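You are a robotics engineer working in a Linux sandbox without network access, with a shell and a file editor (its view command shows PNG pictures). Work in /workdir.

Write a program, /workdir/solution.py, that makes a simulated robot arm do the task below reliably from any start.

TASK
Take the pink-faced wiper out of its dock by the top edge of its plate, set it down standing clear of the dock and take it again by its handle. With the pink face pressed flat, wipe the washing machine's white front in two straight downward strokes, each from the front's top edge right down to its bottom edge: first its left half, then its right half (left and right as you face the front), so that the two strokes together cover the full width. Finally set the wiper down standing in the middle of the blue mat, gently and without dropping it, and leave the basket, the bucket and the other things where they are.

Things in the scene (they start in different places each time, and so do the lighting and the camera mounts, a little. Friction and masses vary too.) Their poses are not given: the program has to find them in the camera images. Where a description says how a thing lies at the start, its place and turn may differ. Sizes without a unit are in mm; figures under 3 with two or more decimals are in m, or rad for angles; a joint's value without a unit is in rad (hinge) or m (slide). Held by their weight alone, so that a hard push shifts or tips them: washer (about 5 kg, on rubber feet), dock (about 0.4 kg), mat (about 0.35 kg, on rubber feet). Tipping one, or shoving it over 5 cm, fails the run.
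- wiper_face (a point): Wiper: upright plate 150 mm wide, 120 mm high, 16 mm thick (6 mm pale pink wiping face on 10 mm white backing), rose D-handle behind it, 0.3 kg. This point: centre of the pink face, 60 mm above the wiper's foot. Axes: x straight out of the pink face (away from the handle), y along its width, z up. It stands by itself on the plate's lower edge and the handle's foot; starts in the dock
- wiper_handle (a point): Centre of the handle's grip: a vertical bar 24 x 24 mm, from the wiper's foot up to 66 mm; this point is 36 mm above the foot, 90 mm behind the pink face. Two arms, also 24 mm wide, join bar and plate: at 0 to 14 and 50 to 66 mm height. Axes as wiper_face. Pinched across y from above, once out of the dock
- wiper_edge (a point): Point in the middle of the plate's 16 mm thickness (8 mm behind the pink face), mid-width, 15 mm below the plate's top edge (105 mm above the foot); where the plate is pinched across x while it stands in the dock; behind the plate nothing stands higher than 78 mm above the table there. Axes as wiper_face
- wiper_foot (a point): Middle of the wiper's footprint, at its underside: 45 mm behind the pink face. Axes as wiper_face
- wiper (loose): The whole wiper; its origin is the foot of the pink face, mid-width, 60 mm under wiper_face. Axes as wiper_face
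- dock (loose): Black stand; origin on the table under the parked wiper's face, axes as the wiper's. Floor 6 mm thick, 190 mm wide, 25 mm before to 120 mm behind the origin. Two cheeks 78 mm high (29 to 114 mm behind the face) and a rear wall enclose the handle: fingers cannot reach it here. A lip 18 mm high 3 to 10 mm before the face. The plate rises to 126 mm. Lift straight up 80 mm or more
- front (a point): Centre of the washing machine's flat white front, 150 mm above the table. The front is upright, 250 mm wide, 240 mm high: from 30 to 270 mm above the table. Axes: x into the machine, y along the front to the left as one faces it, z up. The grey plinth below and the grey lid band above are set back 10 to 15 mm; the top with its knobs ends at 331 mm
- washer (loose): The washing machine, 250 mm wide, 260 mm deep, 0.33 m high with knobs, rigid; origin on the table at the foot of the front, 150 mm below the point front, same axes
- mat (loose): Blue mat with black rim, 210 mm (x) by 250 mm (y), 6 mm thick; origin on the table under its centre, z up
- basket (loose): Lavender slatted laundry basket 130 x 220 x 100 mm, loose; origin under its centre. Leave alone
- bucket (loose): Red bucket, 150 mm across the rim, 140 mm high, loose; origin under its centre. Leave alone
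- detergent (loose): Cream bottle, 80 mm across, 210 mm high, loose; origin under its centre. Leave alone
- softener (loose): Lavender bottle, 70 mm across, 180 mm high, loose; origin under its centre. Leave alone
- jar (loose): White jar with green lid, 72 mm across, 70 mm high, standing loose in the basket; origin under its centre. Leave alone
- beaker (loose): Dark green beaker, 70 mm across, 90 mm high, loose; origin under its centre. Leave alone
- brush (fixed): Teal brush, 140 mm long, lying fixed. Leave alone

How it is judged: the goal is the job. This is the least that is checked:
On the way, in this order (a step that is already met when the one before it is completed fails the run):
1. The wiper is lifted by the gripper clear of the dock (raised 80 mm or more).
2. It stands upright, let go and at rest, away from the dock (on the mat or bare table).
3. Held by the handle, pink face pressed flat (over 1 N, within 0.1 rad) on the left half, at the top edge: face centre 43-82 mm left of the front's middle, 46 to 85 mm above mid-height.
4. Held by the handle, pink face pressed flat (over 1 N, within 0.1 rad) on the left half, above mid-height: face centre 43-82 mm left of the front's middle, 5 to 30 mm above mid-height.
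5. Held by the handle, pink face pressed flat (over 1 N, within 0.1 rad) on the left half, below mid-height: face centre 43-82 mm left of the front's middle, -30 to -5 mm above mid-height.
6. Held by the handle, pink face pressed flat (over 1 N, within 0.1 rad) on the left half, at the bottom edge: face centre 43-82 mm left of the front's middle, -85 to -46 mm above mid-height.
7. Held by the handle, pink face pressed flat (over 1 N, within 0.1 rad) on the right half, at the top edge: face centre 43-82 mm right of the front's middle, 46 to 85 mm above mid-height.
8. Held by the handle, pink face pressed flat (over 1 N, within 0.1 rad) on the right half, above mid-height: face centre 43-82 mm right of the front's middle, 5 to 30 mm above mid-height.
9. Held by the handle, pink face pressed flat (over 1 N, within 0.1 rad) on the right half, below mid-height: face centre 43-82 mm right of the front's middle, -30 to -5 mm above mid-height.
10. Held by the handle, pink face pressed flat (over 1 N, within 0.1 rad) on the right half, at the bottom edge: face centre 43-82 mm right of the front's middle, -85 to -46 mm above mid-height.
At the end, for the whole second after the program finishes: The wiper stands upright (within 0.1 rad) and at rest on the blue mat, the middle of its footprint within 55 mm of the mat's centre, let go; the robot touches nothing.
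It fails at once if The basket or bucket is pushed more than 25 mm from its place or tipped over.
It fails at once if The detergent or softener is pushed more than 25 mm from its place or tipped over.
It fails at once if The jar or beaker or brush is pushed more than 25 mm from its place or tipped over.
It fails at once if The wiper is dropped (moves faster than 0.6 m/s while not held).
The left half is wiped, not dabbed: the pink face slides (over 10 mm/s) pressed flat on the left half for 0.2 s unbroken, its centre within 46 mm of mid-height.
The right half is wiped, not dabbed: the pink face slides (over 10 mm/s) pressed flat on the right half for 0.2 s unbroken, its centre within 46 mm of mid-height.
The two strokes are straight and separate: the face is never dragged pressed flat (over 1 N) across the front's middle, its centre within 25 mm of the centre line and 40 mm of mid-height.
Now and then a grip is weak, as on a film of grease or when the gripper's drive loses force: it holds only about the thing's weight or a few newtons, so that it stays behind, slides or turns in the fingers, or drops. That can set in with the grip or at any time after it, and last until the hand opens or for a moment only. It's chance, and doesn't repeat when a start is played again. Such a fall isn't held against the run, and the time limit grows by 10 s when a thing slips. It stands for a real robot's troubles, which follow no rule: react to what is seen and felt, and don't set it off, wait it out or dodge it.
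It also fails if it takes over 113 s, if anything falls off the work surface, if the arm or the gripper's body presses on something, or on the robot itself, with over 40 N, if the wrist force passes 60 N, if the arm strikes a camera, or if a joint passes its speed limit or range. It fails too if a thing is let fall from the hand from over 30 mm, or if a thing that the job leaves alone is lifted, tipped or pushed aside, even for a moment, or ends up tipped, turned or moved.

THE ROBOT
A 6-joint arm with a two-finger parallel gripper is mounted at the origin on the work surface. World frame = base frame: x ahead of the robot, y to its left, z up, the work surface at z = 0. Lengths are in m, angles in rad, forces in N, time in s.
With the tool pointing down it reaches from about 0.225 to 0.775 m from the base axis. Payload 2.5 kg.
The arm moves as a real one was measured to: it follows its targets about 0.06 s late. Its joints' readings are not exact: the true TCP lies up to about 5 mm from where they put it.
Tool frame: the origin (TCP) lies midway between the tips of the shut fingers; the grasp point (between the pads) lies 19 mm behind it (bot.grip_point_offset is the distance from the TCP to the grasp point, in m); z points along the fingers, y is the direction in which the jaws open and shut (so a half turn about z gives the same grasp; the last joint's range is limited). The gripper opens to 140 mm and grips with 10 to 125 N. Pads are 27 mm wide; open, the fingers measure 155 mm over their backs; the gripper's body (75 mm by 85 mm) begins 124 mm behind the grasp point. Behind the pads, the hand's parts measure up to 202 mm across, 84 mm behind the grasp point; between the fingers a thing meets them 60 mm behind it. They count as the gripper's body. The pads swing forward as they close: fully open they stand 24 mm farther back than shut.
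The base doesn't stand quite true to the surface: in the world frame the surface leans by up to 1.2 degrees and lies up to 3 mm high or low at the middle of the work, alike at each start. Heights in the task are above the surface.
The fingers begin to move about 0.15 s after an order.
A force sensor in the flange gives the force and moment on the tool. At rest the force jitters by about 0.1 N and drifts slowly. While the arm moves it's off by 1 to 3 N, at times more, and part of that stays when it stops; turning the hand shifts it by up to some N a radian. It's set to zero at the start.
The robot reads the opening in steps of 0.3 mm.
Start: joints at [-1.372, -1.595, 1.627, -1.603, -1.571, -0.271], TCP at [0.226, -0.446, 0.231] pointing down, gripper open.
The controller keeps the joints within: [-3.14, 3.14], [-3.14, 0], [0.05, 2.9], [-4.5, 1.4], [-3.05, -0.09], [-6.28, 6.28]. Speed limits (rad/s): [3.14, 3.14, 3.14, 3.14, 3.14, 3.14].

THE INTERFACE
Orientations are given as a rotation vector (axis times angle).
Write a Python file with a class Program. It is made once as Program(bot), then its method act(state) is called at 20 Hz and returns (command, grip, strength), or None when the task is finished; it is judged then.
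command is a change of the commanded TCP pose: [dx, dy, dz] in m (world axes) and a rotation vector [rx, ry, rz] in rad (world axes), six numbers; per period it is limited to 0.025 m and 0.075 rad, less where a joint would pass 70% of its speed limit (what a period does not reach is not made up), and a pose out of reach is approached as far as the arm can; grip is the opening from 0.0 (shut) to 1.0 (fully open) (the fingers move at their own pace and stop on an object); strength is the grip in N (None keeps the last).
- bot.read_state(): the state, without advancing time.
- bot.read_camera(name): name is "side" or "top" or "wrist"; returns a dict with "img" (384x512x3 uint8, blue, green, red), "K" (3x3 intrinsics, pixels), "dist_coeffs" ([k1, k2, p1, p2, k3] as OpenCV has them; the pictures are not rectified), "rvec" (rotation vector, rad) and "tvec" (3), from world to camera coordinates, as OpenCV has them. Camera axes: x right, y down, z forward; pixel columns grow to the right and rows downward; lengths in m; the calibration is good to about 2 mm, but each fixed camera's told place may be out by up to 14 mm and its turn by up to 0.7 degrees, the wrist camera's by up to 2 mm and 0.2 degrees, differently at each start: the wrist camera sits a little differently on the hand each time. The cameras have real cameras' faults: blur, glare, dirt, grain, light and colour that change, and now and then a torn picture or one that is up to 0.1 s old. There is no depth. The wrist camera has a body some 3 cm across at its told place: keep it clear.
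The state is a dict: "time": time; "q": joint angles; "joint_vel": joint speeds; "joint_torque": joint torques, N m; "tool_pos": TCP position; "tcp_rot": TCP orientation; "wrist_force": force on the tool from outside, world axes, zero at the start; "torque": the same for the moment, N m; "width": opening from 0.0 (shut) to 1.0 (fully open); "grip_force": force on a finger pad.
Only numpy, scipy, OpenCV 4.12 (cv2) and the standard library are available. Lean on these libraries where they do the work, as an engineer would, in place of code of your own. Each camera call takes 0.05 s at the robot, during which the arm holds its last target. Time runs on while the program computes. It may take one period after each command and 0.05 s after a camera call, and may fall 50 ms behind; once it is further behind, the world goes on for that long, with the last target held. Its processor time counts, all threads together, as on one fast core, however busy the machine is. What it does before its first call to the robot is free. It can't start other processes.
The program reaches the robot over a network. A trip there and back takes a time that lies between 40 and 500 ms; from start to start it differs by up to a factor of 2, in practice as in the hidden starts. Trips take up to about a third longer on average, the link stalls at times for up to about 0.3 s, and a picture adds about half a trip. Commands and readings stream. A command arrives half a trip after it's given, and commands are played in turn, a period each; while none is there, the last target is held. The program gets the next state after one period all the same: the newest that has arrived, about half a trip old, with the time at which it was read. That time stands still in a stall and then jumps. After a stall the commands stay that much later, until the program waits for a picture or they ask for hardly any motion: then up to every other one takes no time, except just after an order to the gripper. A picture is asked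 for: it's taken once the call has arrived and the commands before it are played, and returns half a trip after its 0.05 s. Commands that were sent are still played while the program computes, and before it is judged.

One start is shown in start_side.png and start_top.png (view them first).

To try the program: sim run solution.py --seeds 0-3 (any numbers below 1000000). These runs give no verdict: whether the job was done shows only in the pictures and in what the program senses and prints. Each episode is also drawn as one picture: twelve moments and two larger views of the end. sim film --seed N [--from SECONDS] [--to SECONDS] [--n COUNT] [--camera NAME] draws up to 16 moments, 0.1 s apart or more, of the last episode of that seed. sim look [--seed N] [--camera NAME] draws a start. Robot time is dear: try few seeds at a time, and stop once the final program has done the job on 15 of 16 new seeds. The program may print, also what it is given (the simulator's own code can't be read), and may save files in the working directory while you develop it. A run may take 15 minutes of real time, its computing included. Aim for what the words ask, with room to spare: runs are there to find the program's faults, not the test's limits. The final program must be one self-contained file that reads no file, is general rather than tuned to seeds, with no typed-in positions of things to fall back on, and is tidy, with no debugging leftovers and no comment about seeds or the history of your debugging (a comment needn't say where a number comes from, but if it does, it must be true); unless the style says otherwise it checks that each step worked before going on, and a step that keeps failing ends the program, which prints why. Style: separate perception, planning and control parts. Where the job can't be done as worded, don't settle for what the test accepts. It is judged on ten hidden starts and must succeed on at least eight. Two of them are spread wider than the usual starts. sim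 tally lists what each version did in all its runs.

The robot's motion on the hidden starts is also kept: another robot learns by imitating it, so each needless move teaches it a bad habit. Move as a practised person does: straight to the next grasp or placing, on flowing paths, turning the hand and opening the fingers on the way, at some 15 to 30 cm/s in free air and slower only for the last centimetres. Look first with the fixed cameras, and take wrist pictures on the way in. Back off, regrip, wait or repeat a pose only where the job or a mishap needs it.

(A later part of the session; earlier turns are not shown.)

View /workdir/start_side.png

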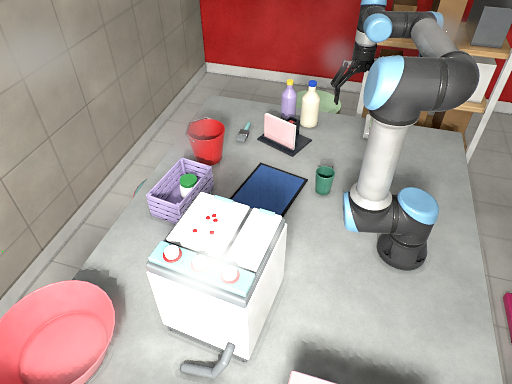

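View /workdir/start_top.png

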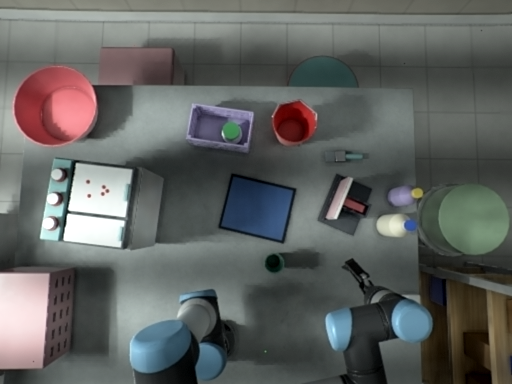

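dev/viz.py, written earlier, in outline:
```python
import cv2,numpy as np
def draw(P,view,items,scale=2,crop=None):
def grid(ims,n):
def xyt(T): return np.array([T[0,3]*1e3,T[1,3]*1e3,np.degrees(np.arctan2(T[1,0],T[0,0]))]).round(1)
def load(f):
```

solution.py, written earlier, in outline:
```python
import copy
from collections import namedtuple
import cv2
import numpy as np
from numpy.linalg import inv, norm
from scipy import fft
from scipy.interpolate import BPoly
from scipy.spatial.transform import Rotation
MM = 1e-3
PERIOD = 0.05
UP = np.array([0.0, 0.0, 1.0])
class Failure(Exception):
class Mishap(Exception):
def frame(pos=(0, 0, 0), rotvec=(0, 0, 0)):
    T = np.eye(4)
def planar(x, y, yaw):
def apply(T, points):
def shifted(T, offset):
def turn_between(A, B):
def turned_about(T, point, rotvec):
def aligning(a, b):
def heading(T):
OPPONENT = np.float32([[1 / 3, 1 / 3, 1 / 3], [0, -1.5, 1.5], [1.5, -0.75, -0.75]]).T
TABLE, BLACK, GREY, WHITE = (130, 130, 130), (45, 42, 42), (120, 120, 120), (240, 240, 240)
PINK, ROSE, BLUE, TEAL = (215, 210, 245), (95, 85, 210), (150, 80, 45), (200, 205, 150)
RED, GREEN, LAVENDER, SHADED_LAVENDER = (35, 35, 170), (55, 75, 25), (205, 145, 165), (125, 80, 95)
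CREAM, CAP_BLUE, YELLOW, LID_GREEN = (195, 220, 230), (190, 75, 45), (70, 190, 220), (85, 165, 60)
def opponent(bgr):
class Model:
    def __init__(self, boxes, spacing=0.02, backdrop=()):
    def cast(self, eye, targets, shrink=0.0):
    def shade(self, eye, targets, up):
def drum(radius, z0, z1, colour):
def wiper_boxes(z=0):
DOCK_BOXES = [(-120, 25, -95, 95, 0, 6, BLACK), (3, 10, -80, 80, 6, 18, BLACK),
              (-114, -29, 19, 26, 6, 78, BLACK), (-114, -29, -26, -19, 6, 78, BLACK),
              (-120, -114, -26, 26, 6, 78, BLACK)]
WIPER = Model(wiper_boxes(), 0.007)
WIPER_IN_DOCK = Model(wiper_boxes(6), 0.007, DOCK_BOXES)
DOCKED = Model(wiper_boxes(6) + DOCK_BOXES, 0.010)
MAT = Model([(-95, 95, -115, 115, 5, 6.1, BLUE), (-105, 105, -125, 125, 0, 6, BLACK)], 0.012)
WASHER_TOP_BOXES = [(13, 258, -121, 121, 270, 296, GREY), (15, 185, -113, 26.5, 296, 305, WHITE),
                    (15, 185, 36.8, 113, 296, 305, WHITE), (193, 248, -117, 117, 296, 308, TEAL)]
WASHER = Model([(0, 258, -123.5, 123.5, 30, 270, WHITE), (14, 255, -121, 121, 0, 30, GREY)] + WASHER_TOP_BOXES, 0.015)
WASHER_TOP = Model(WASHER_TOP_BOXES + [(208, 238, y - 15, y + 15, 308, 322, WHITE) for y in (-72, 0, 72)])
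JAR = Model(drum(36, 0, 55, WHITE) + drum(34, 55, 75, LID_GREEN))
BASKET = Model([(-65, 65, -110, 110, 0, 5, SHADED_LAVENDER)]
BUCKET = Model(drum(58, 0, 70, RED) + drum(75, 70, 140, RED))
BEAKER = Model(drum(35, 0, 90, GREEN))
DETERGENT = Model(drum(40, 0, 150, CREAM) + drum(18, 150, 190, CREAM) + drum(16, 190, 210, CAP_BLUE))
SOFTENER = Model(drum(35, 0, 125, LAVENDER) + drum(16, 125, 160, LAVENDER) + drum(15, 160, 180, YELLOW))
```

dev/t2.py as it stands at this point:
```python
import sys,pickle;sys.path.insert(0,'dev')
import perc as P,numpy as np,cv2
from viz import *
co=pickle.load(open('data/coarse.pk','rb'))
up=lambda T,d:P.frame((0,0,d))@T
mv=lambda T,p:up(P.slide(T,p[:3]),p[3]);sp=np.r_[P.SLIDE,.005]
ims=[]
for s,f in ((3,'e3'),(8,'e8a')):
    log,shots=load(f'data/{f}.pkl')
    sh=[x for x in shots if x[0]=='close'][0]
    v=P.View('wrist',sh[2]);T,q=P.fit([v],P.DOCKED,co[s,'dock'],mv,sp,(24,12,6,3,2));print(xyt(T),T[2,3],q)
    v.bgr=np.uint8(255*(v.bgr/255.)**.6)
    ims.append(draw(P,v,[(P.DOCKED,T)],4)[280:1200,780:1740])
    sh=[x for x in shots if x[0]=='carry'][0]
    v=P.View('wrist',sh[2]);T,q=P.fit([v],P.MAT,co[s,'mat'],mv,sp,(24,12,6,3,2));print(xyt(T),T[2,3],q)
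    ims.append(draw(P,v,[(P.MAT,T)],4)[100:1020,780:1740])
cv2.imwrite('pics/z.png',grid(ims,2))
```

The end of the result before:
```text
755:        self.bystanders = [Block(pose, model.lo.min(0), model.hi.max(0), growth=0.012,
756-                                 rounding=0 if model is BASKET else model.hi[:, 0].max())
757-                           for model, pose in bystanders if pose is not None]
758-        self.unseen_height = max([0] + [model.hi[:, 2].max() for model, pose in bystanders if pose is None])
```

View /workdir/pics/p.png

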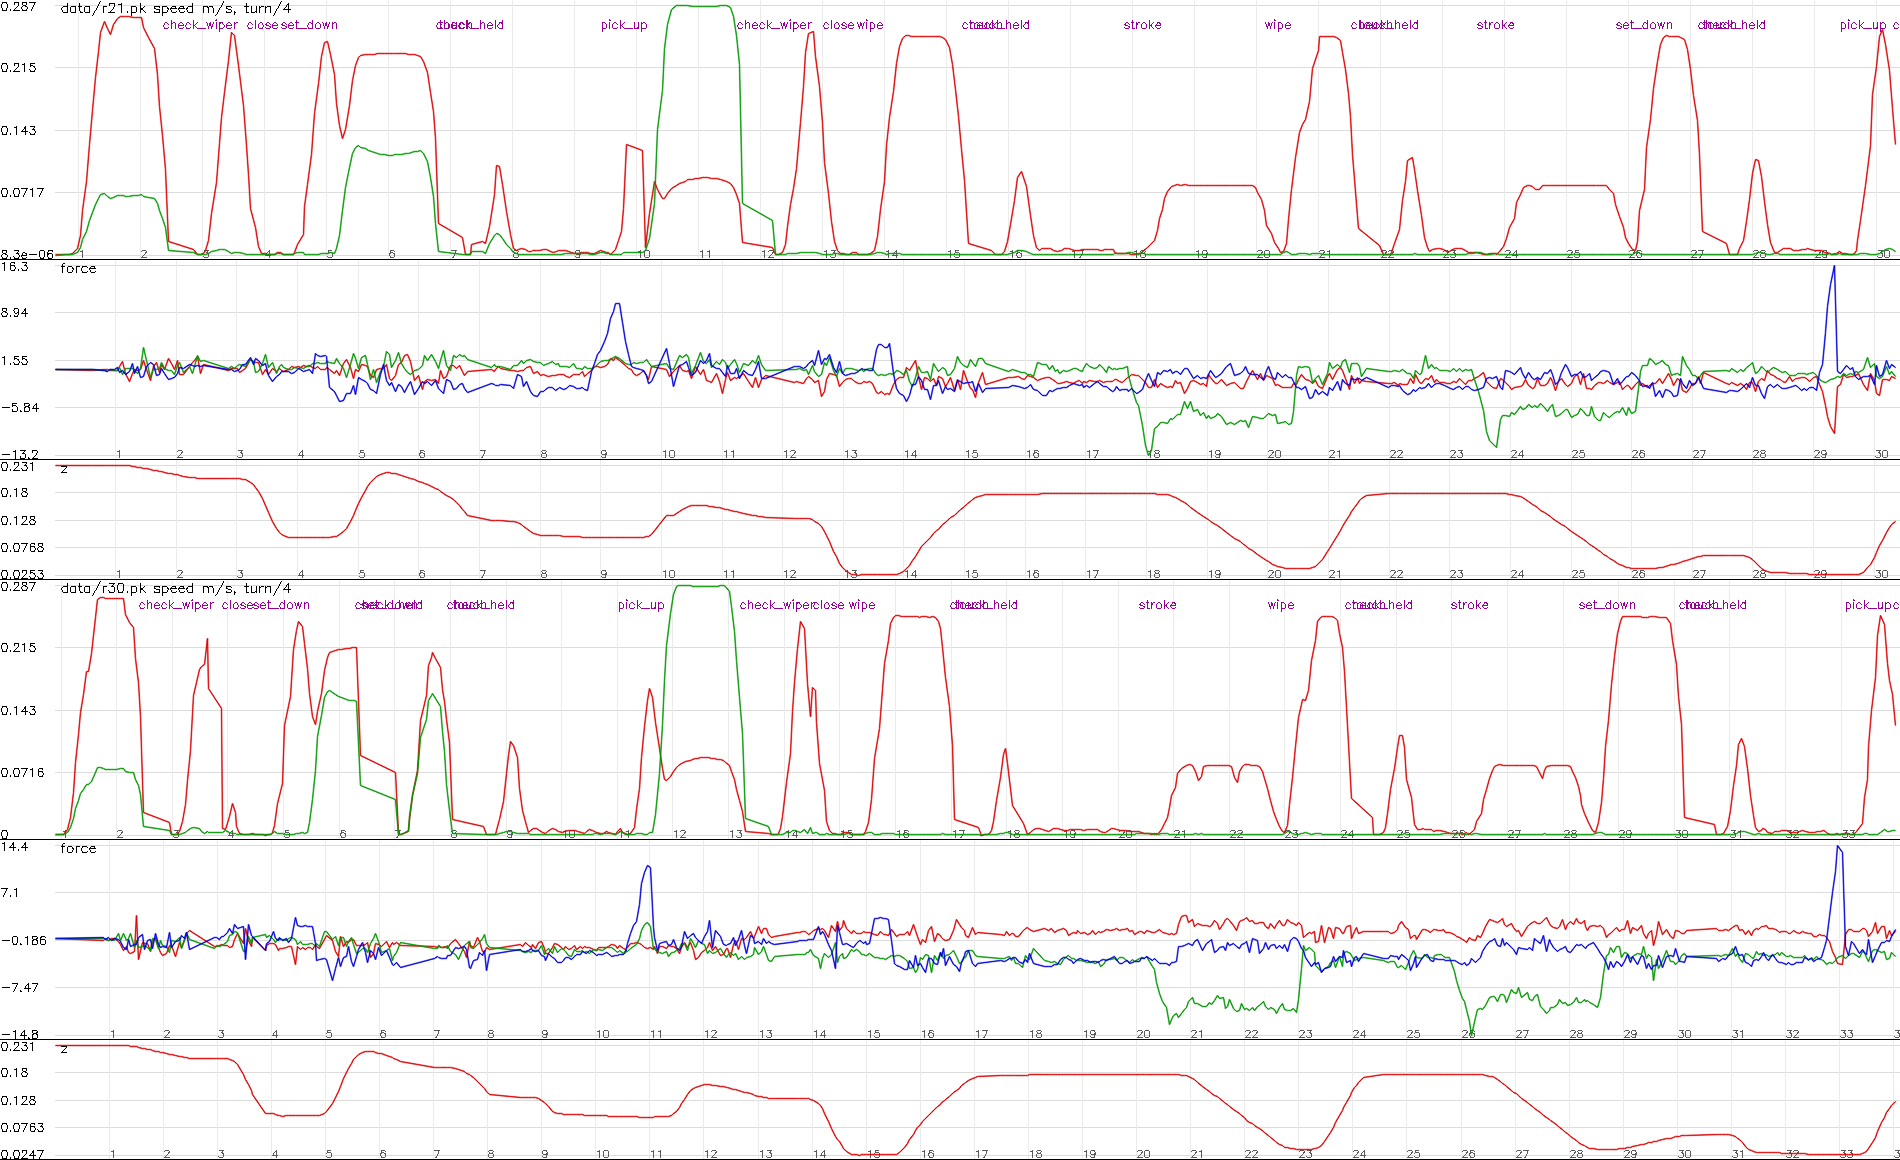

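```bash
cd /workdir && md5sum solution.py && sim run solution.py --seeds 100-103 2>&1 | tee -a dev/final.txt
```

```text
1b95ce7c8223984a738a4a06e6d05b09  solution.py
seed 100: ran (36.91 s, 0.45 s of it while the program computed)
  peaks (forces smoothed over 0.04 s; joint_speed as a share of its limit): {'wrist_N': 27.39, 'joint_speed': 0.48}
  printed:
    Done: both halves wiped, the wiper stands on the mat.
seed 101: ran (33.75 s, 0.38 s of it while the program computed)
  peaks (forces smoothed over 0.04 s; joint_speed as a share of its limit): {'wrist_N': 22.54, 'joint_speed': 0.48}
  printed:
    Done: both halves wiped, the wiper stands on the mat.
seed 102: ran (35.26 s, 0.51 s of it while the program computed)
  peaks (forces smoothed over 0.04 s; joint_speed as a share of its limit): {'wrist_N': 15.52, 'joint_speed': 0.44}
  printed:
    Done: both halves wiped, the wiper stands on the mat.
seed 103: stopped at 25.90 s: the force at the wrist passed 60 N (25.9 s, 0.27 s of it while the program computed)
  peaks (forces smoothed over 0.04 s; joint_speed as a share of its limit): {'wrist_N': 63.19, 'joint_speed': 0.43}
seed 100 drawn, picture: /workdir/pics/film_49_100.png
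seed 101 drawn, picture: /workdir/pics/film_49_101.png
seed 102 drawn, picture: /workdir/pics/film_49_102.png
seed 103 drawn, picture: /workdir/pics/film_49_103.png
4 run
```

```bash
cd /workdir && sim film --seed 103 --from 22.9 --to 25.9 --n 16 --camera wrist; sim film --seed 103 --from 22.9 --to 25.9 --n 16 --camera top
```

View /workdir/pics/film_49_103.png

```text
picture: /workdir/pics/part_3_103.png
picture: /workdir/pics/part_4_103.png
```

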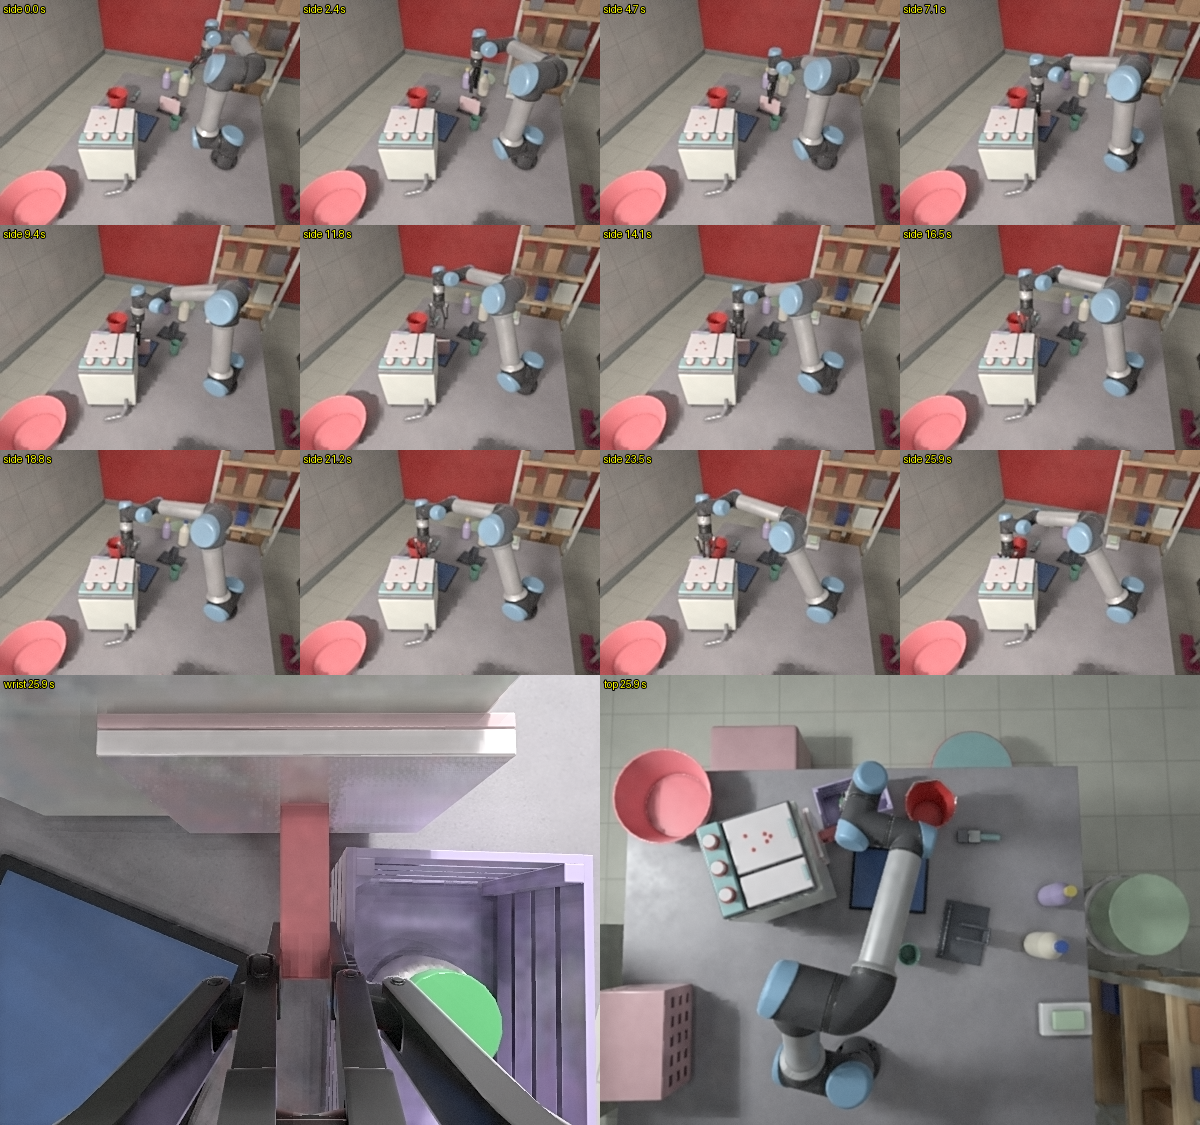

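View /workdir/pics/part_3_103.png

```bash
cd /workdir && cat dev/probe.py dev/t5.py; sim tally | tail -2; sim look --help 2>&1 | head; ls data
```

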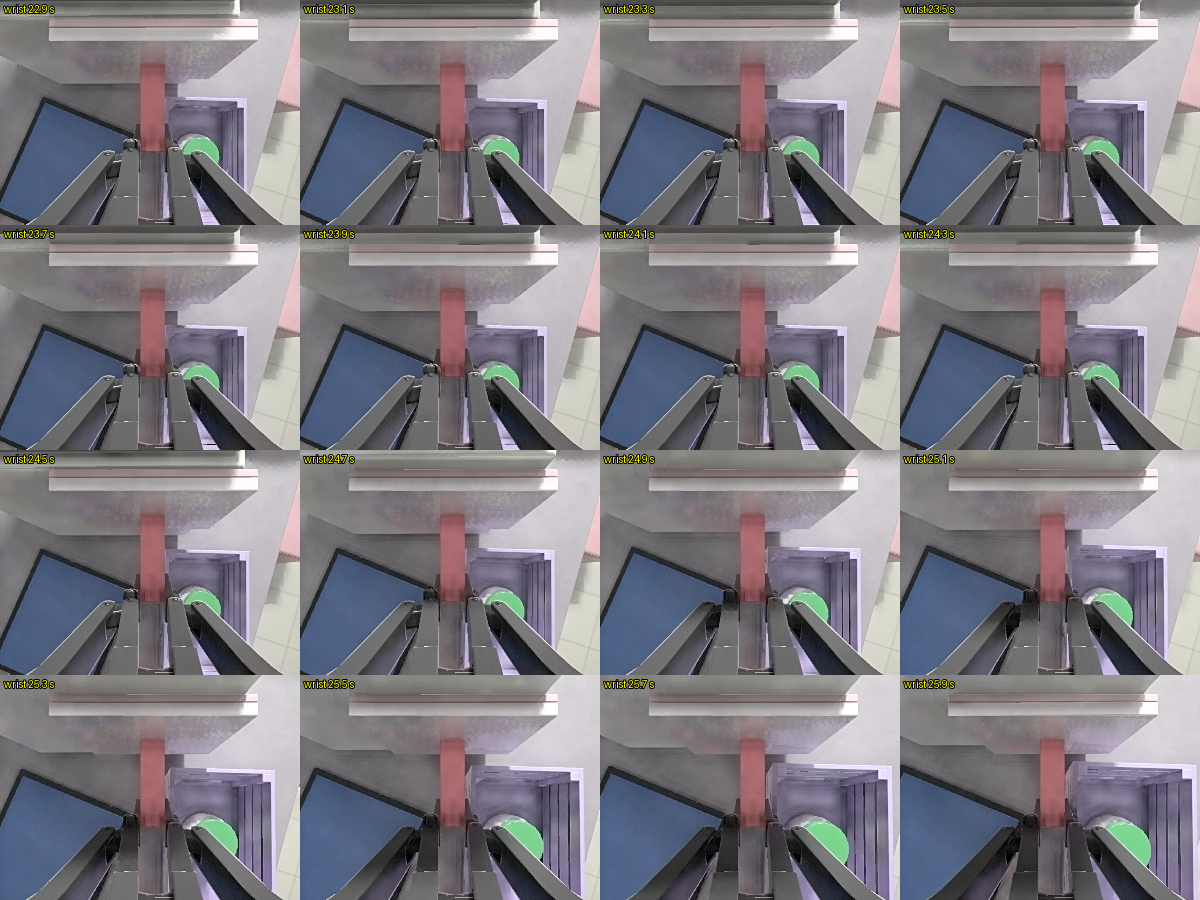

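```text
import numpy as np, pickle, os
class Program:
    def __init__(s, bot):
        d={'state':bot.read_state()}
        for n in ('top','side','wrist'):
            d[n]=bot.read_camera(n)
        f='data/p%d.pkl'%os.getpid()
        pickle.dump(d,open(f,'wb')); print('FILE',f, bot.read_state()['time'])
    def act(s,st):
        return None
import os;os.environ['OPENBLAS_NUM_THREADS']='1'
import sys,pickle,time;sys.path[:0]=['dev','.']
import solution as P,numpy as np,cv2
from viz import *
np.set_printoptions(precision=2,suppress=True,linewidth=200)
ims=[]
for s in range(14):
    d=pickle.load(open(f'data/s{s}.pkl','rb'));t=time.process_time();V=[P.View(c,d[c]) for c in('top','side')]
    sc,by=P.survey(V);t1=time.process_time();pl=P.Planner(sc,by);v=sc.corrected(V[0]);im=np.uint8(cv2.resize(v.bgr,None,fx=1.5,fy=1.5))
    for m,T in by:
        if T is not None: cv2.polylines(im,[cv2.convexHull(np.int32(1.5*v.project(P.apply(T,m.corners.reshape(-1,3)))))],True,(0,255,255))
    ims.append(im[70:450,50:690])
    W=sc.pose('dock')@P.frame((0,0,.006));H=P.frame(d['state']['tool_pos'],d['state']['tcp_rot'])
    g=pl.choose_grasp(W,H,True,P.BY_EDGE);t2=time.process_time();held=P.inv(g.tool);place=pl.choose_place(W@g.tool,held,True);hh=P.inv(P.BY_HANDLE.tool)
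    o=[];z=np.zeros(3);up=P.UP
    for a,b,l,ar,op,k in [(H,P.backed_off(W@g.tool,.11),z,z,.054,dict(wiper=W)),(W@g.tool,P.shifted(place@g.tool,.036*up),.1*up,.005*up,.016,dict(held=held)),
        (place@g.tool,P.backed_off(place@P.BY_HANDLE.tool,.11),.045*up,z,.062,dict(wiper=place)),(place@P.BY_HANDLE.tool,pl.on_front(1,.16,-.036)@P.BY_HANDLE.tool,.012*up,z,.024,dict(held=hh)),
        (pl.on_front(1,.02,0)@P.BY_HANDLE.tool,pl.on_front(-1,.16,-.036)@P.BY_HANDLE.tool,pl.off_front(pl.on_front(1,.02,0)),z,.024,dict(held=hh)),
        (pl.on_front(-1,.02,0)@P.BY_HANDLE.tool,P.shifted(place@P.BY_HANDLE.tool,.036*up),pl.off_front(pl.on_front(1,.02,0)),.005*up,.024,dict(held=hh))]:
        t3=time.process_time();T=pl.route(a,b,l,ar,op,0,**k).timed();o.append('%.2fs z%.0f c%.0f %.0fms|'%(len(T)*.05,T[:,2,3].max()*1e3,pl.crowding(T,op,**k)[len(T)//4:].max()*1e3,(time.process_time()-t3)*1e3))
    o.append(min(b.distance(P.apply(pl.on_front(k,.02,0),P.WIPER.points)).min()*1e3+12 for b in pl.bystanders for k in(1,-1)).round())
    if 0: print([(f.support,xyt(f.pose)) for f in P.match_round(v,P.JAR)+P.match_basket(v)])
    if s==9: print(pl.crowding(T,op,**k)*1e3,[(b.distance(P.wiper_corners(T[10]@hh)).min()*1e3).round() for b in pl.blocks()],xyt(sc.pose('washer')),xyt(by[-1][1]))
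    print(s,len(sc.sightings),pl.unseen_height,'%.2f %.2f'%(t1-t,t2-t1),g is P.BY_EDGE[0],'%.0f'%np.degrees(P.heading(place)-P.heading(sc.pose('washer'))),pl.can_take(place,P.BY_HANDLE),*o)
cv2.imwrite('pics/z.png',grid(ims,3))
version 11, dev/try.py: 4 runs, on seeds 31-34; peak wrist force 23 N, highest fall 84 mm, largest shift of a thing to be left alone 0 mm
version 12, solution.py as it stands: 4 runs, on seeds 100-103; peak wrist force 63 N, highest fall 0 mm, largest shift of a thing to be left alone 1 mm
usage: sim look [-h] [--seed SEED] [--camera CAMERA]

options:
  -h, --help       show this help message and exit
  --seed SEED
  --camera CAMERA
coarse.pk
e2.pkl
e3.pkl
e4.pkl
e8.pkl
e8a.pkl
fits.pk
keep
r0.pk
r1.pk
r2.pk
r20.pk
r21.pk
r22.pk
r23.pk
r24.pk
r25.pk
r26.pk
r27.pk
r28.pk
r29.pk
r3.pk
r30.pk
r31.pk
r32.pk
r33.pk
r34.pk
r4.pk
r5.pk
s0.pkl
s1.pkl
s10.pkl
s11.pkl
s12.pkl
s13.pkl
s2.pkl
s3.pkl
s4.pkl
s5.pkl
s6.pkl
s7.pkl
s8.pkl
s9.pkl
w10.pkl
```

```bash
cd /workdir && sim run dev/probe.py --seeds 103,40-70 > dev/out.txt 2>&1; awk '/^seed/{s=$2; sub(":","",s)} /FILE/{print "mv",$2,"data/s" s ".pkl"}' dev/out.txt | sh
cat > dev/t14.py <<'E'
import os;os.environ['OPENBLAS_NUM_THREADS']='1'
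import sys,pickle,glob;sys.path[:0]=['dev','.']
import solution as P,numpy as np,cv2
from viz import *
from multiprocessing import Pool
np.set_printoptions(precision=1,suppress=True,linewidth=200)
def views(f):
    if f.endswith('pkl'): d=pickle.load(open(f,'rb'))
    else: d={x[1]:x[2] for x in load(f)[1][:2]}
    return [P.View(c,d[c]) for c in('top','side')]
def job(f):
    V=views(f);r=P.survey(V)
    if r is None: return f+' NONE',None,1e9
    sc,by=r;W=sc.pose('washer');pl=P.Planner(sc,by);v=sc.corrected(V[0]);im=np.uint8(cv2.resize(v.bgr,None,fx=1.5,fy=1.5))
    for m,T in by:
        if T is not None: cv2.polylines(im,[cv2.convexHull(np.int32(1.5*v.project(P.apply(T,m.corners.reshape(-1,3)))))],True,(0,255,255))
    g=[]
    for k in(1,-1):
        w=pl.on_front(k,.02,0);c,rad,sl=P.robot_spheres((w@P.BY_HANDLE.tool)[None],.024)
        g+=[min((b.distance(c[0])-rad).min()+b.growth for b in pl.blocks()[:len(pl.bystanders)]+pl.blocks()[-3:-1]),min(b.distance(P.apply(w,P.WIPER.points)).min()+b.growth for b in pl.bystanders)]
    cv2.putText(im,f,(60,90),0,.6,(0,255,255),2)
    return '%-14s W%s B%s D%s M%s gaps %s unseen %s'%(f,xyt(W),xyt(by[-1][1]) if by[-1][1] is not None else None,xyt(sc.pose('dock')),xyt(sc.pose('mat')),np.array(g)*1e3,[i for i,b in enumerate(by) if b[1] is None]),im[70:450,50:690],min(g)
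if __name__=='__main__':
    R=sorted(Pool(4).map(job,glob.glob('data/s*.pkl')+glob.glob('data/r[23]?.pk')),key=lambda r:r[2])
    for r in R:print(r[0])
    cv2.imwrite('pics/z.png',grid([r[1] for r in R[:9]],3))
E
python3 dev/t14.py
```

View /workdir/pics/z.png

```text
data/s57.pkl   W[636.2 139.8  92.6] B[774. -44.   0.] D[ 568.6 -356.8   81.4] M[ 495.7 -123.8    2.9] gaps [ 67.5  81.8 -21.3  -3.8] unseen []
data/s103.pkl  W[629.7 113.9 108. ] B[808.  18.  18.] D[ 404.9 -278.8   78.5] M[569.1 -91.1  -4.4] gaps [ 74.4  63.4 -14.9   3. ] unseen []
data/s50.pkl   W[617.4 225.  110.8] B[746.  21.   0.] D[ 406.  -373.3   72.1] M[523.1 -97.7   0.6] gaps [29.2 72.3 -1.6 16. ] unseen []
data/s9.pkl    W[583.5 149.3 105.5] B[775.  16.   0.] D[ 583.9 -282.7   92.5] M[493.9 -21.1  14.2] gaps [ 92.8 108.5   4.7  29.9] unseen []
data/s47.pkl   W[504.6 150.3  85.8] B[740.  48.   9.] D[ 523.8 -309.2   89.6] M[514.1 -51.3 171.8] gaps [172.5 139.2  61.8  20.2] unseen []
data/s4.pkl    W[623.6 148.1  85.1] B[846. 116. 171.] D[ 396.5 -263.1   49.7] M[ 605.7 -121.9  152.7] gaps [145.5 143.   35.   23.4] unseen []
data/r31.pk    W[529.2 215.3  96.7] B[790.  42.  27.] D[ 505.5 -353.3   50.2] M[560.7  -0.5   8.5] gaps [135.6 163.8  30.1  70.6] unseen []
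data/s42.pkl   W[585.5 191.9 102.9] B[787. -38. 171.] D[ 368.6 -259.2   85.2] M[576.8  10.6  -1. ] gaps [122.6 168.4  31.   67.6] unseen []
data/r22.pk    W[515.5 164.4 101.5] B[747.  56.   0.] D[ 490.9 -245.    88.2] M[542.6  -7.1   5.4] gaps [139.1 148.7  33.7  32.6] unseen []
data/s54.pkl   W[559.9 262.5  99.4] B[772.  54. 171.] D[ 466.6 -286.5   47.2] M[554.7 -37.5 167.1] gaps [135.8 166.4  33.   76.7] unseen []
data/s61.pkl   W[448.3 206.8 102.9] B[699. 128.   9.] D[ 459.9 -243.7   94.2] M[457.9  26.3  29.5] gaps [156.7 154.   44.8  34.3] unseen []
data/s56.pkl   W[543.9 233.3 103.6] B[775.  15.   9.] D[ 472.  -448.7   60.2] M[518.4 -39.8  27.4] gaps [119.3 170.2  35.1  67.5] unseen []
data/r25.pk    W[596.6  68.5  93.5] B[827.  -4. 171.] D[ 468.  -434.3   85.2] M[ 445.  -151.8  173.3] gaps [143.6 155.6  36.5  38.4] unseen []
data/s6.pkl    W[576.9 115.4  93.6] B[818. -18.   9.] D[ 553.6 -349.5   58.8] M[599.6 -69.2  24.2] gaps [158.8 145.3  48.1  36.8] unseen []
data/s49.pkl   W[502.9 188.5 100.6] B[751. -22.   9.] D[ 461.  -334.7   96.7] M[ 454.1 -151.5    4.6] gaps [140.9 179.   37.7  81.2] unseen []
data/s12.pkl   W[513.  232.3  88.2] B[754.  85.   9.] D[ 431.5 -258.8   46.4] M[482.3  -5.4  18.5] gaps [165.6 148.7  54.2  38.3] unseen []
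data/s13.pkl   W[534.  116.4  90.5] B[774.  10.   0.] D[ 455.5 -382.    39.9] M[ 525.5 -152.5  172.9] gaps [168.2 159.6  54.8  39.6] unseen []
data/s43.pkl   W[534.1 264.8 106.9] B[790.  53.   0.] D[ 495.5 -354.2   55.1] M[559.9   2.9  -9.8] gaps [152.3 194.6  49.9  95.9] unseen []
data/s7.pkl    W[575.1 154.5  89.6] B[827.   0.   9.] D[ 470.2 -372.3   87.4] M[436.4 -94.4 158.8] gaps [173.  160.8  60.8  53.1] unseen []
data/r26.pk    W[520.7 186.7 103.5] B[771.  27. 171.] D[ 550.5 -278.9   49.2] M[457.5  -9.1 176.5] gaps [157.9 187.4  53.6  89.1] unseen []
data/s45.pkl   W[562.2 215.3 106.8] B[812.  34. 171.] D[ 497.6 -366.4   74.8] M[ 492.8 -105.8    6. ] gaps [155.1 191.1  54.  101.1] unseen []
data/s0.pkl    W[613.  234.5 110.3] B[818. -14.   0.] D[ 416.3 -282.8   63.6] M[ 576.5 -104.7  161.8] gaps [ 99.3 152.   56.5  77.4] unseen []
data/s64.pkl   W[497.7 201.2  92. ] B[761.  44.   9.] D[ 585.9 -336.9   75.6] M[536.   -7.1  -1.3] gaps [178.9 172.   65.2  66.4] unseen []
data/r27.pk    W[524.1 283.1  92.3] B[803.  43.  18.] D[ 561.7 -241.    51.5] M[568.9   7.4   5.9] gaps [177.4 218.7  71.3 121.3] unseen []
data/s3.pkl    W[520.4 155.6  99.7] B[809.  43.   9.] D[ 436.1 -272.3   49.1] M[571.6 -53.1  31.9] gaps [194.9 189.7  79.2  74.6] unseen []
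data/r32.pk    W[479.8 284.4  92.3] B[749.  27.   9.] D[ 515.4 -344.1   78.8] M[473.   35.   -0.3] gaps [182.4 224.3  76.4 126.9] unseen []
data/s55.pkl   W[544.  165.2  89.4] B[827.   8.   9.] D[ 446.7 -408.6   94.1] M[ 587.3 -124.8   25. ] gaps [202.2 191.3  87.5  78.4] unseen []
data/s44.pkl   W[492.3 236.  110.9] B[808.  47.   9.] D[ 478.  -376.6   59.6] M[523.3  -3.5  10.4] gaps [188.2 229.6  81.9 132.5] unseen []
data/s10.pkl   W[511.3 193.3  87.2] B[810.  47.   9.] D[ 522.4 -380.5   88.2] M[ 605.9 -154.2   16. ] gaps [223.5 205.1 108.6  86.7] unseen []
data/s70.pkl   W[491.1 209.9 110.5] B[830.  83.  18.] D[ 415.3 -279.2   40. ] M[588.   28.8  17.9] gaps [207.6 225.9  91.7 133.8] unseen []
data/s62.pkl   W[522.4 292.   91.1] B[818.  33.  18.] D[ 461.9 -309.    90.1] M[560.2  -7.9   6.2] gaps [199.5 243.6  93.9 146.1] unseen []
data/s65.pkl   W[486.  302.2  89.6] B[774.  31.  18.] D[ 433.9 -342.6   42.2] M[488.8  -7.5  33.9] gaps [199.8 246.3  96.8 147.5] unseen []
data/r30.pk    W[471.5 265.4 100.4] B[769.  24.   0.] D[ 498.6 -344.2   46.4] M[479.7 -86.7   6.5] gaps [205.9 245.4  97.2 150. ] unseen []
data/s51.pkl   W[527.  155.6  89.3] B[803. -38. 171.] D[ 597.5 -314.2   82. ] M[482.  -76.8   5.4] gaps [214.4 221.9  98.7 110.2] unseen []
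data/r28.pk    W[522.7 196.4  84.1] B[837.  97.   9.] D[ 506.  -350.6   94.9] M[610.9 -35.5  20.3] gaps [252.3 218.  138.3  99.4] unseen []
data/s53.pkl   W[477.5 196.3 109.7] B[800. 139.   9.] D[ 454.7 -238.6   79.9] M[577.   45.    8.9] gaps [216.6 226.8 101.8 109.1] unseen []
data/s46.pkl   W[541.8 101.7 101. ] B[856.  68.   0.] D[ 440.4 -332.9   84.6] M[644.1 -45.5  25.9] gaps [182.2 231.5 106.6 113.7] unseen []
data/r21.pk    W[526.4 174.9  85.5] B[844. 116.   9.] D[ 517.8 -317.    46.1] M[628.2 -70.6 176.1] gaps [258.7 224.4 143.8 107.8] unseen []
data/s66.pkl   W[461.  194.2 101.3] B[782.  -8.   0.] D[ 392.2 -268.5   65.7] M[535.2 -80.6 161.5] gaps [226.5 251.1 111.4 158.7] unseen []
data/s67.pkl   W[459.  135.9  91.4] B[796.   1.  18.] D[ 436.4 -292.3   60.4] M[571.7 -44.9   2.6] gaps [199.2 228.5 127.1 112.4] unseen []
data/r33.pk    W[496.8 131.1  90.1] B[808. -25. 162.] D[ 562.5 -375.9   70.8] M[474.9 -66.6  30.8] gaps [236.9 260.1 125.1 146. ] unseen []
data/s40.pkl   W[475.6 199.7  84.2] B[790. 101. 171.] D[ 498.4 -358.3   58.8] M[421.1  19.5  22.1] gaps [231.6 245.1 130.1 125.3] unseen []
data/s68.pkl   W[466.5 135.6 100.9] B[812.  41. 171.] D[ 462.9 -374.6   70.1] M[580.6   3.3   6.4] gaps [192.9 239.6 135.1 158.8] unseen []
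data/s8.pkl    W[444.1 146.4 105.3] B[779. -21. 162.] D[ 533.8 -326.4   61. ] M[512.7 -61.4   4.2] gaps [202.5 248.6 135.6 183.9] unseen []
data/s59.pkl   W[510.7 232.5  93.5] B[805. -28. 162.] D[ 418.3 -368.    95.8] M[ 550.6 -174.2  162.4] gaps [245.9 278.1 136.1 183.1] unseen []
data/s1.pkl    W[427.2 157.9  83.4] B[748.   3. 171.] D[ 413.  -375.6   81.9] M[527.6 -29.1 167.3] gaps [226.9 260.4 146.2 140.5] unseen []
data/s63.pkl   W[425.  251.   97.4] B[755. -41.   9.] D[ 378.  -340.2   56.6] M[ 546.4 -187.8  175.5] gaps [239.4 293.2 141.3 193.1] unseen []
data/s69.pkl   W[430.  117.2 104. ] B[792.  50. 171.] D[ 490.4 -280.    65.1] M[563.9 -60.6  29. ] gaps [164.9 210.2 142.3 172.6] unseen []
data/r24.pk    W[453.8 140.3  97.8] B[800.  30.   0.] D[ 411.  -294.3   45.1] M[ 589.  -148.8   13.8] gaps [250.4 264.3 142.5 145.5] unseen [3]
data/s11.pkl   W[461.1 105.7  84.1] B[819.  16. 171.] D[ 534.1 -436.    47.3] M[580.3 -83.9  23.7] gaps [145.6 186.  170.9 166.8] unseen []
data/r34.pk    W[401.8 165.2 101.4] B[762.  18.   0.] D[ 458.7 -305.1   91.5] M[483.  -73.7   1.1] gaps [190.1 234.5 149.6 166.9] unseen []
data/s48.pkl   W[469.9 221.5 103. ] B[826.  60. 171.] D[ 453.4 -415.1   70.4] M[618.   15.4  -7.8] gaps [261.6 292.2 152.  183.3] unseen []
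data/s58.pkl   W[472.4 128.3  89.1] B[839.  56. 162.] D[ 430.  -309.5   48.2] M[531.5 -87.7 158.1] gaps [206.6 252.1 153.  172.4] unseen []
data/s5.pkl    W[481.3 281.1  91. ] B[801. -10. 171.] D[ 565.1 -395.4   42.7] M[486.   53.   22.3] gaps [269.2 301.4 155.7 210.1] unseen []
data/s41.pkl   W[455.2 201.4 106.6] B[816.  -2. 171.] D[ 463.3 -391.    74.7] M[ 569.  -184.6   19.5] gaps [265.8 304.  159.2 209.9] unseen []
data/r23.pk    W[429.3 229.8  86.4] B[818. 113.  18.] D[ 545.5 -256.1   52.2] M[590.   -6.7 165.5] gaps [257.2 279.3 191.9 159.3] unseen []
data/r29.pk    W[449.7 297.1  90.7] B[781.  28. 171.] D[ 519.4 -418.2   61.8] M[512.  -10.6  17.5] gaps [277.3 300.9 160.6 201.9] unseen []
data/r20.pk    W[483.2 291.5  98.2] B[785. -50. 171.] D[ 435.  -382.3   97. ] M[ 532.5 -154.5  166.7] gaps [253.9 309.9 164.6 214.6] unseen []
data/s52.pkl   W[432.2 216.1  82.8] B[798. -40.   9.] D[ 510.4 -385.6   40.6] M[ 541.7 -100.8  159.4] gaps [270.1 305.6 177.  197.4] unseen []
data/s60.pkl   W[440.8 146.2 111.5] B[812. -59. 162.] D[ 424.6 -453.5   96.9] M[504.2 -52.1  -4.3] gaps [269.2 323.7 178.  231.1] unseen []
data/s2.pkl    W[408.7 270.8  85.6] B[793.   1. 162.] D[ 615.1 -258.5   43.3] M[444.1 -35.7 167.1] gaps [272.7 348.6 234.2 252.9] unseen []
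```

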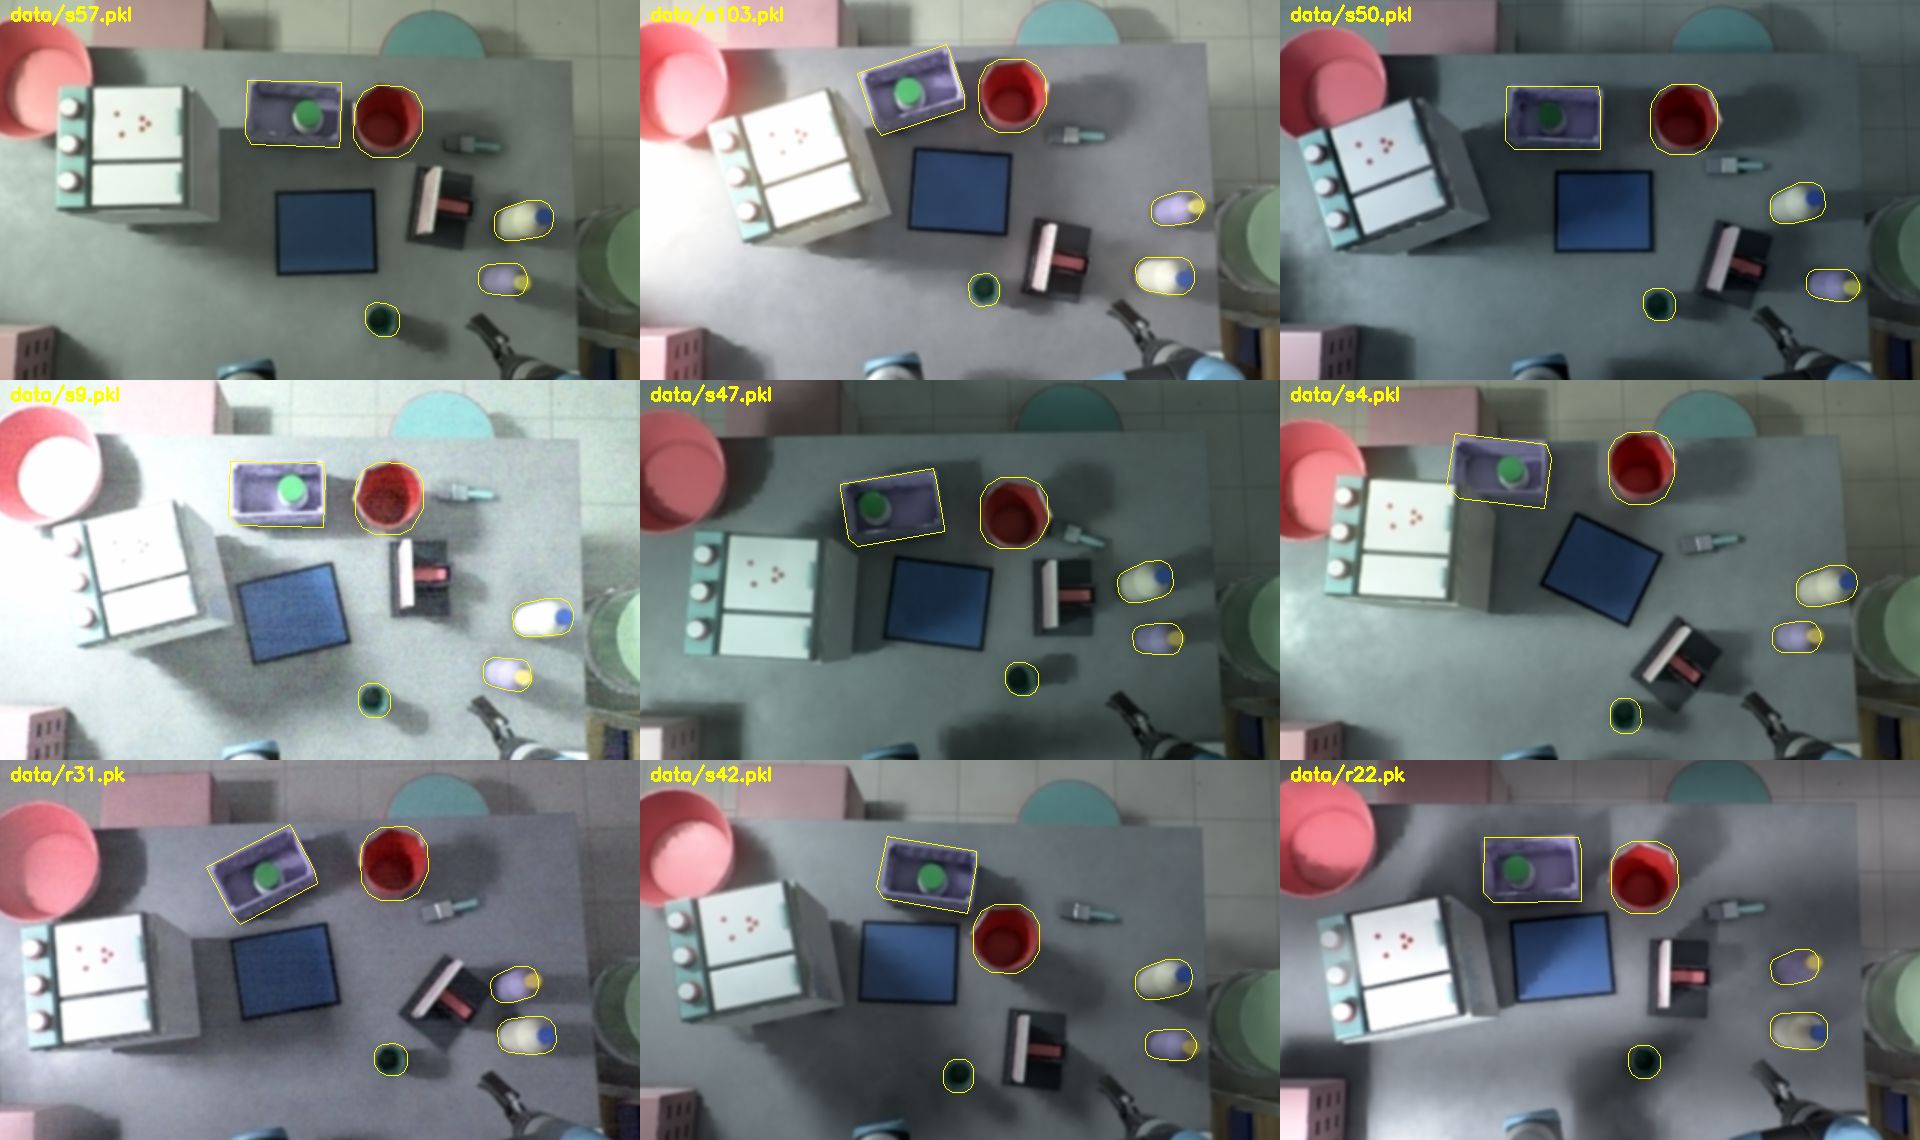

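```bash
cd /workdir && cat > dev/t15.py <<'E'
import sys,pickle;sys.path[:0]=['dev','.']
import solution as P
from viz import *
ims=[]
for f,t in(('r22',21.7),('r25',44.5),('r31',53.3)):
    x=min((x for x in load(f'data/{f}.pk')[1] if x[1]=='wrist'),key=lambda x:abs(x[3]['time']-t))
    v=P.View(x[1],x[2],x[3]['width']*.14);tool=P.frame(x[3]['tool_pos'],x[3]['tcp_rot'])
    raw=cv2.undistort(x[2]['img'],x[2]['K'],x[2]['dist_coeffs']);ims.append(cv2.resize(raw,None,fx=1.8,fy=1.8,interpolation=cv2.INTER_CUBIC))
    if f=='r22':
        ys,zs=np.arange(-90,90,.2),np.arange(10,-128,-.2)
        g=np.stack(np.meshgrid(ys,zs),-1).reshape(-1,2)
        px=v.project(P.apply(tool,np.c_[np.full(len(g),13.5),-g[:,0],g[:,1]]*1e-3)).reshape(len(zs),len(ys),2)
        im=np.uint8(255*(P.sample(raw,px)/255.)**.6)
        for y in range(-80,81,10):cv2.line(im,(int((y+90)*5),0),(int((y+90)*5),999),(0,200,0));cv2.putText(im,str(y),(int((y+90)*5),12),0,.4,(0,0,255))
        for z in range(0,-121,-10):cv2.line(im,(0,int((10-z)*5)),(999,int((10-z)*5)),(0,200,0));cv2.putText(im,str(z),(0,int((10-z)*5)),0,.4,(0,0,255))
        R=cv2.resize(im,ims[0].shape[1::-1])
cv2.imwrite('pics/z.png',grid(ims+[R],2))
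E
python3 dev/t15.py
```

View /workdir/pics/z.png

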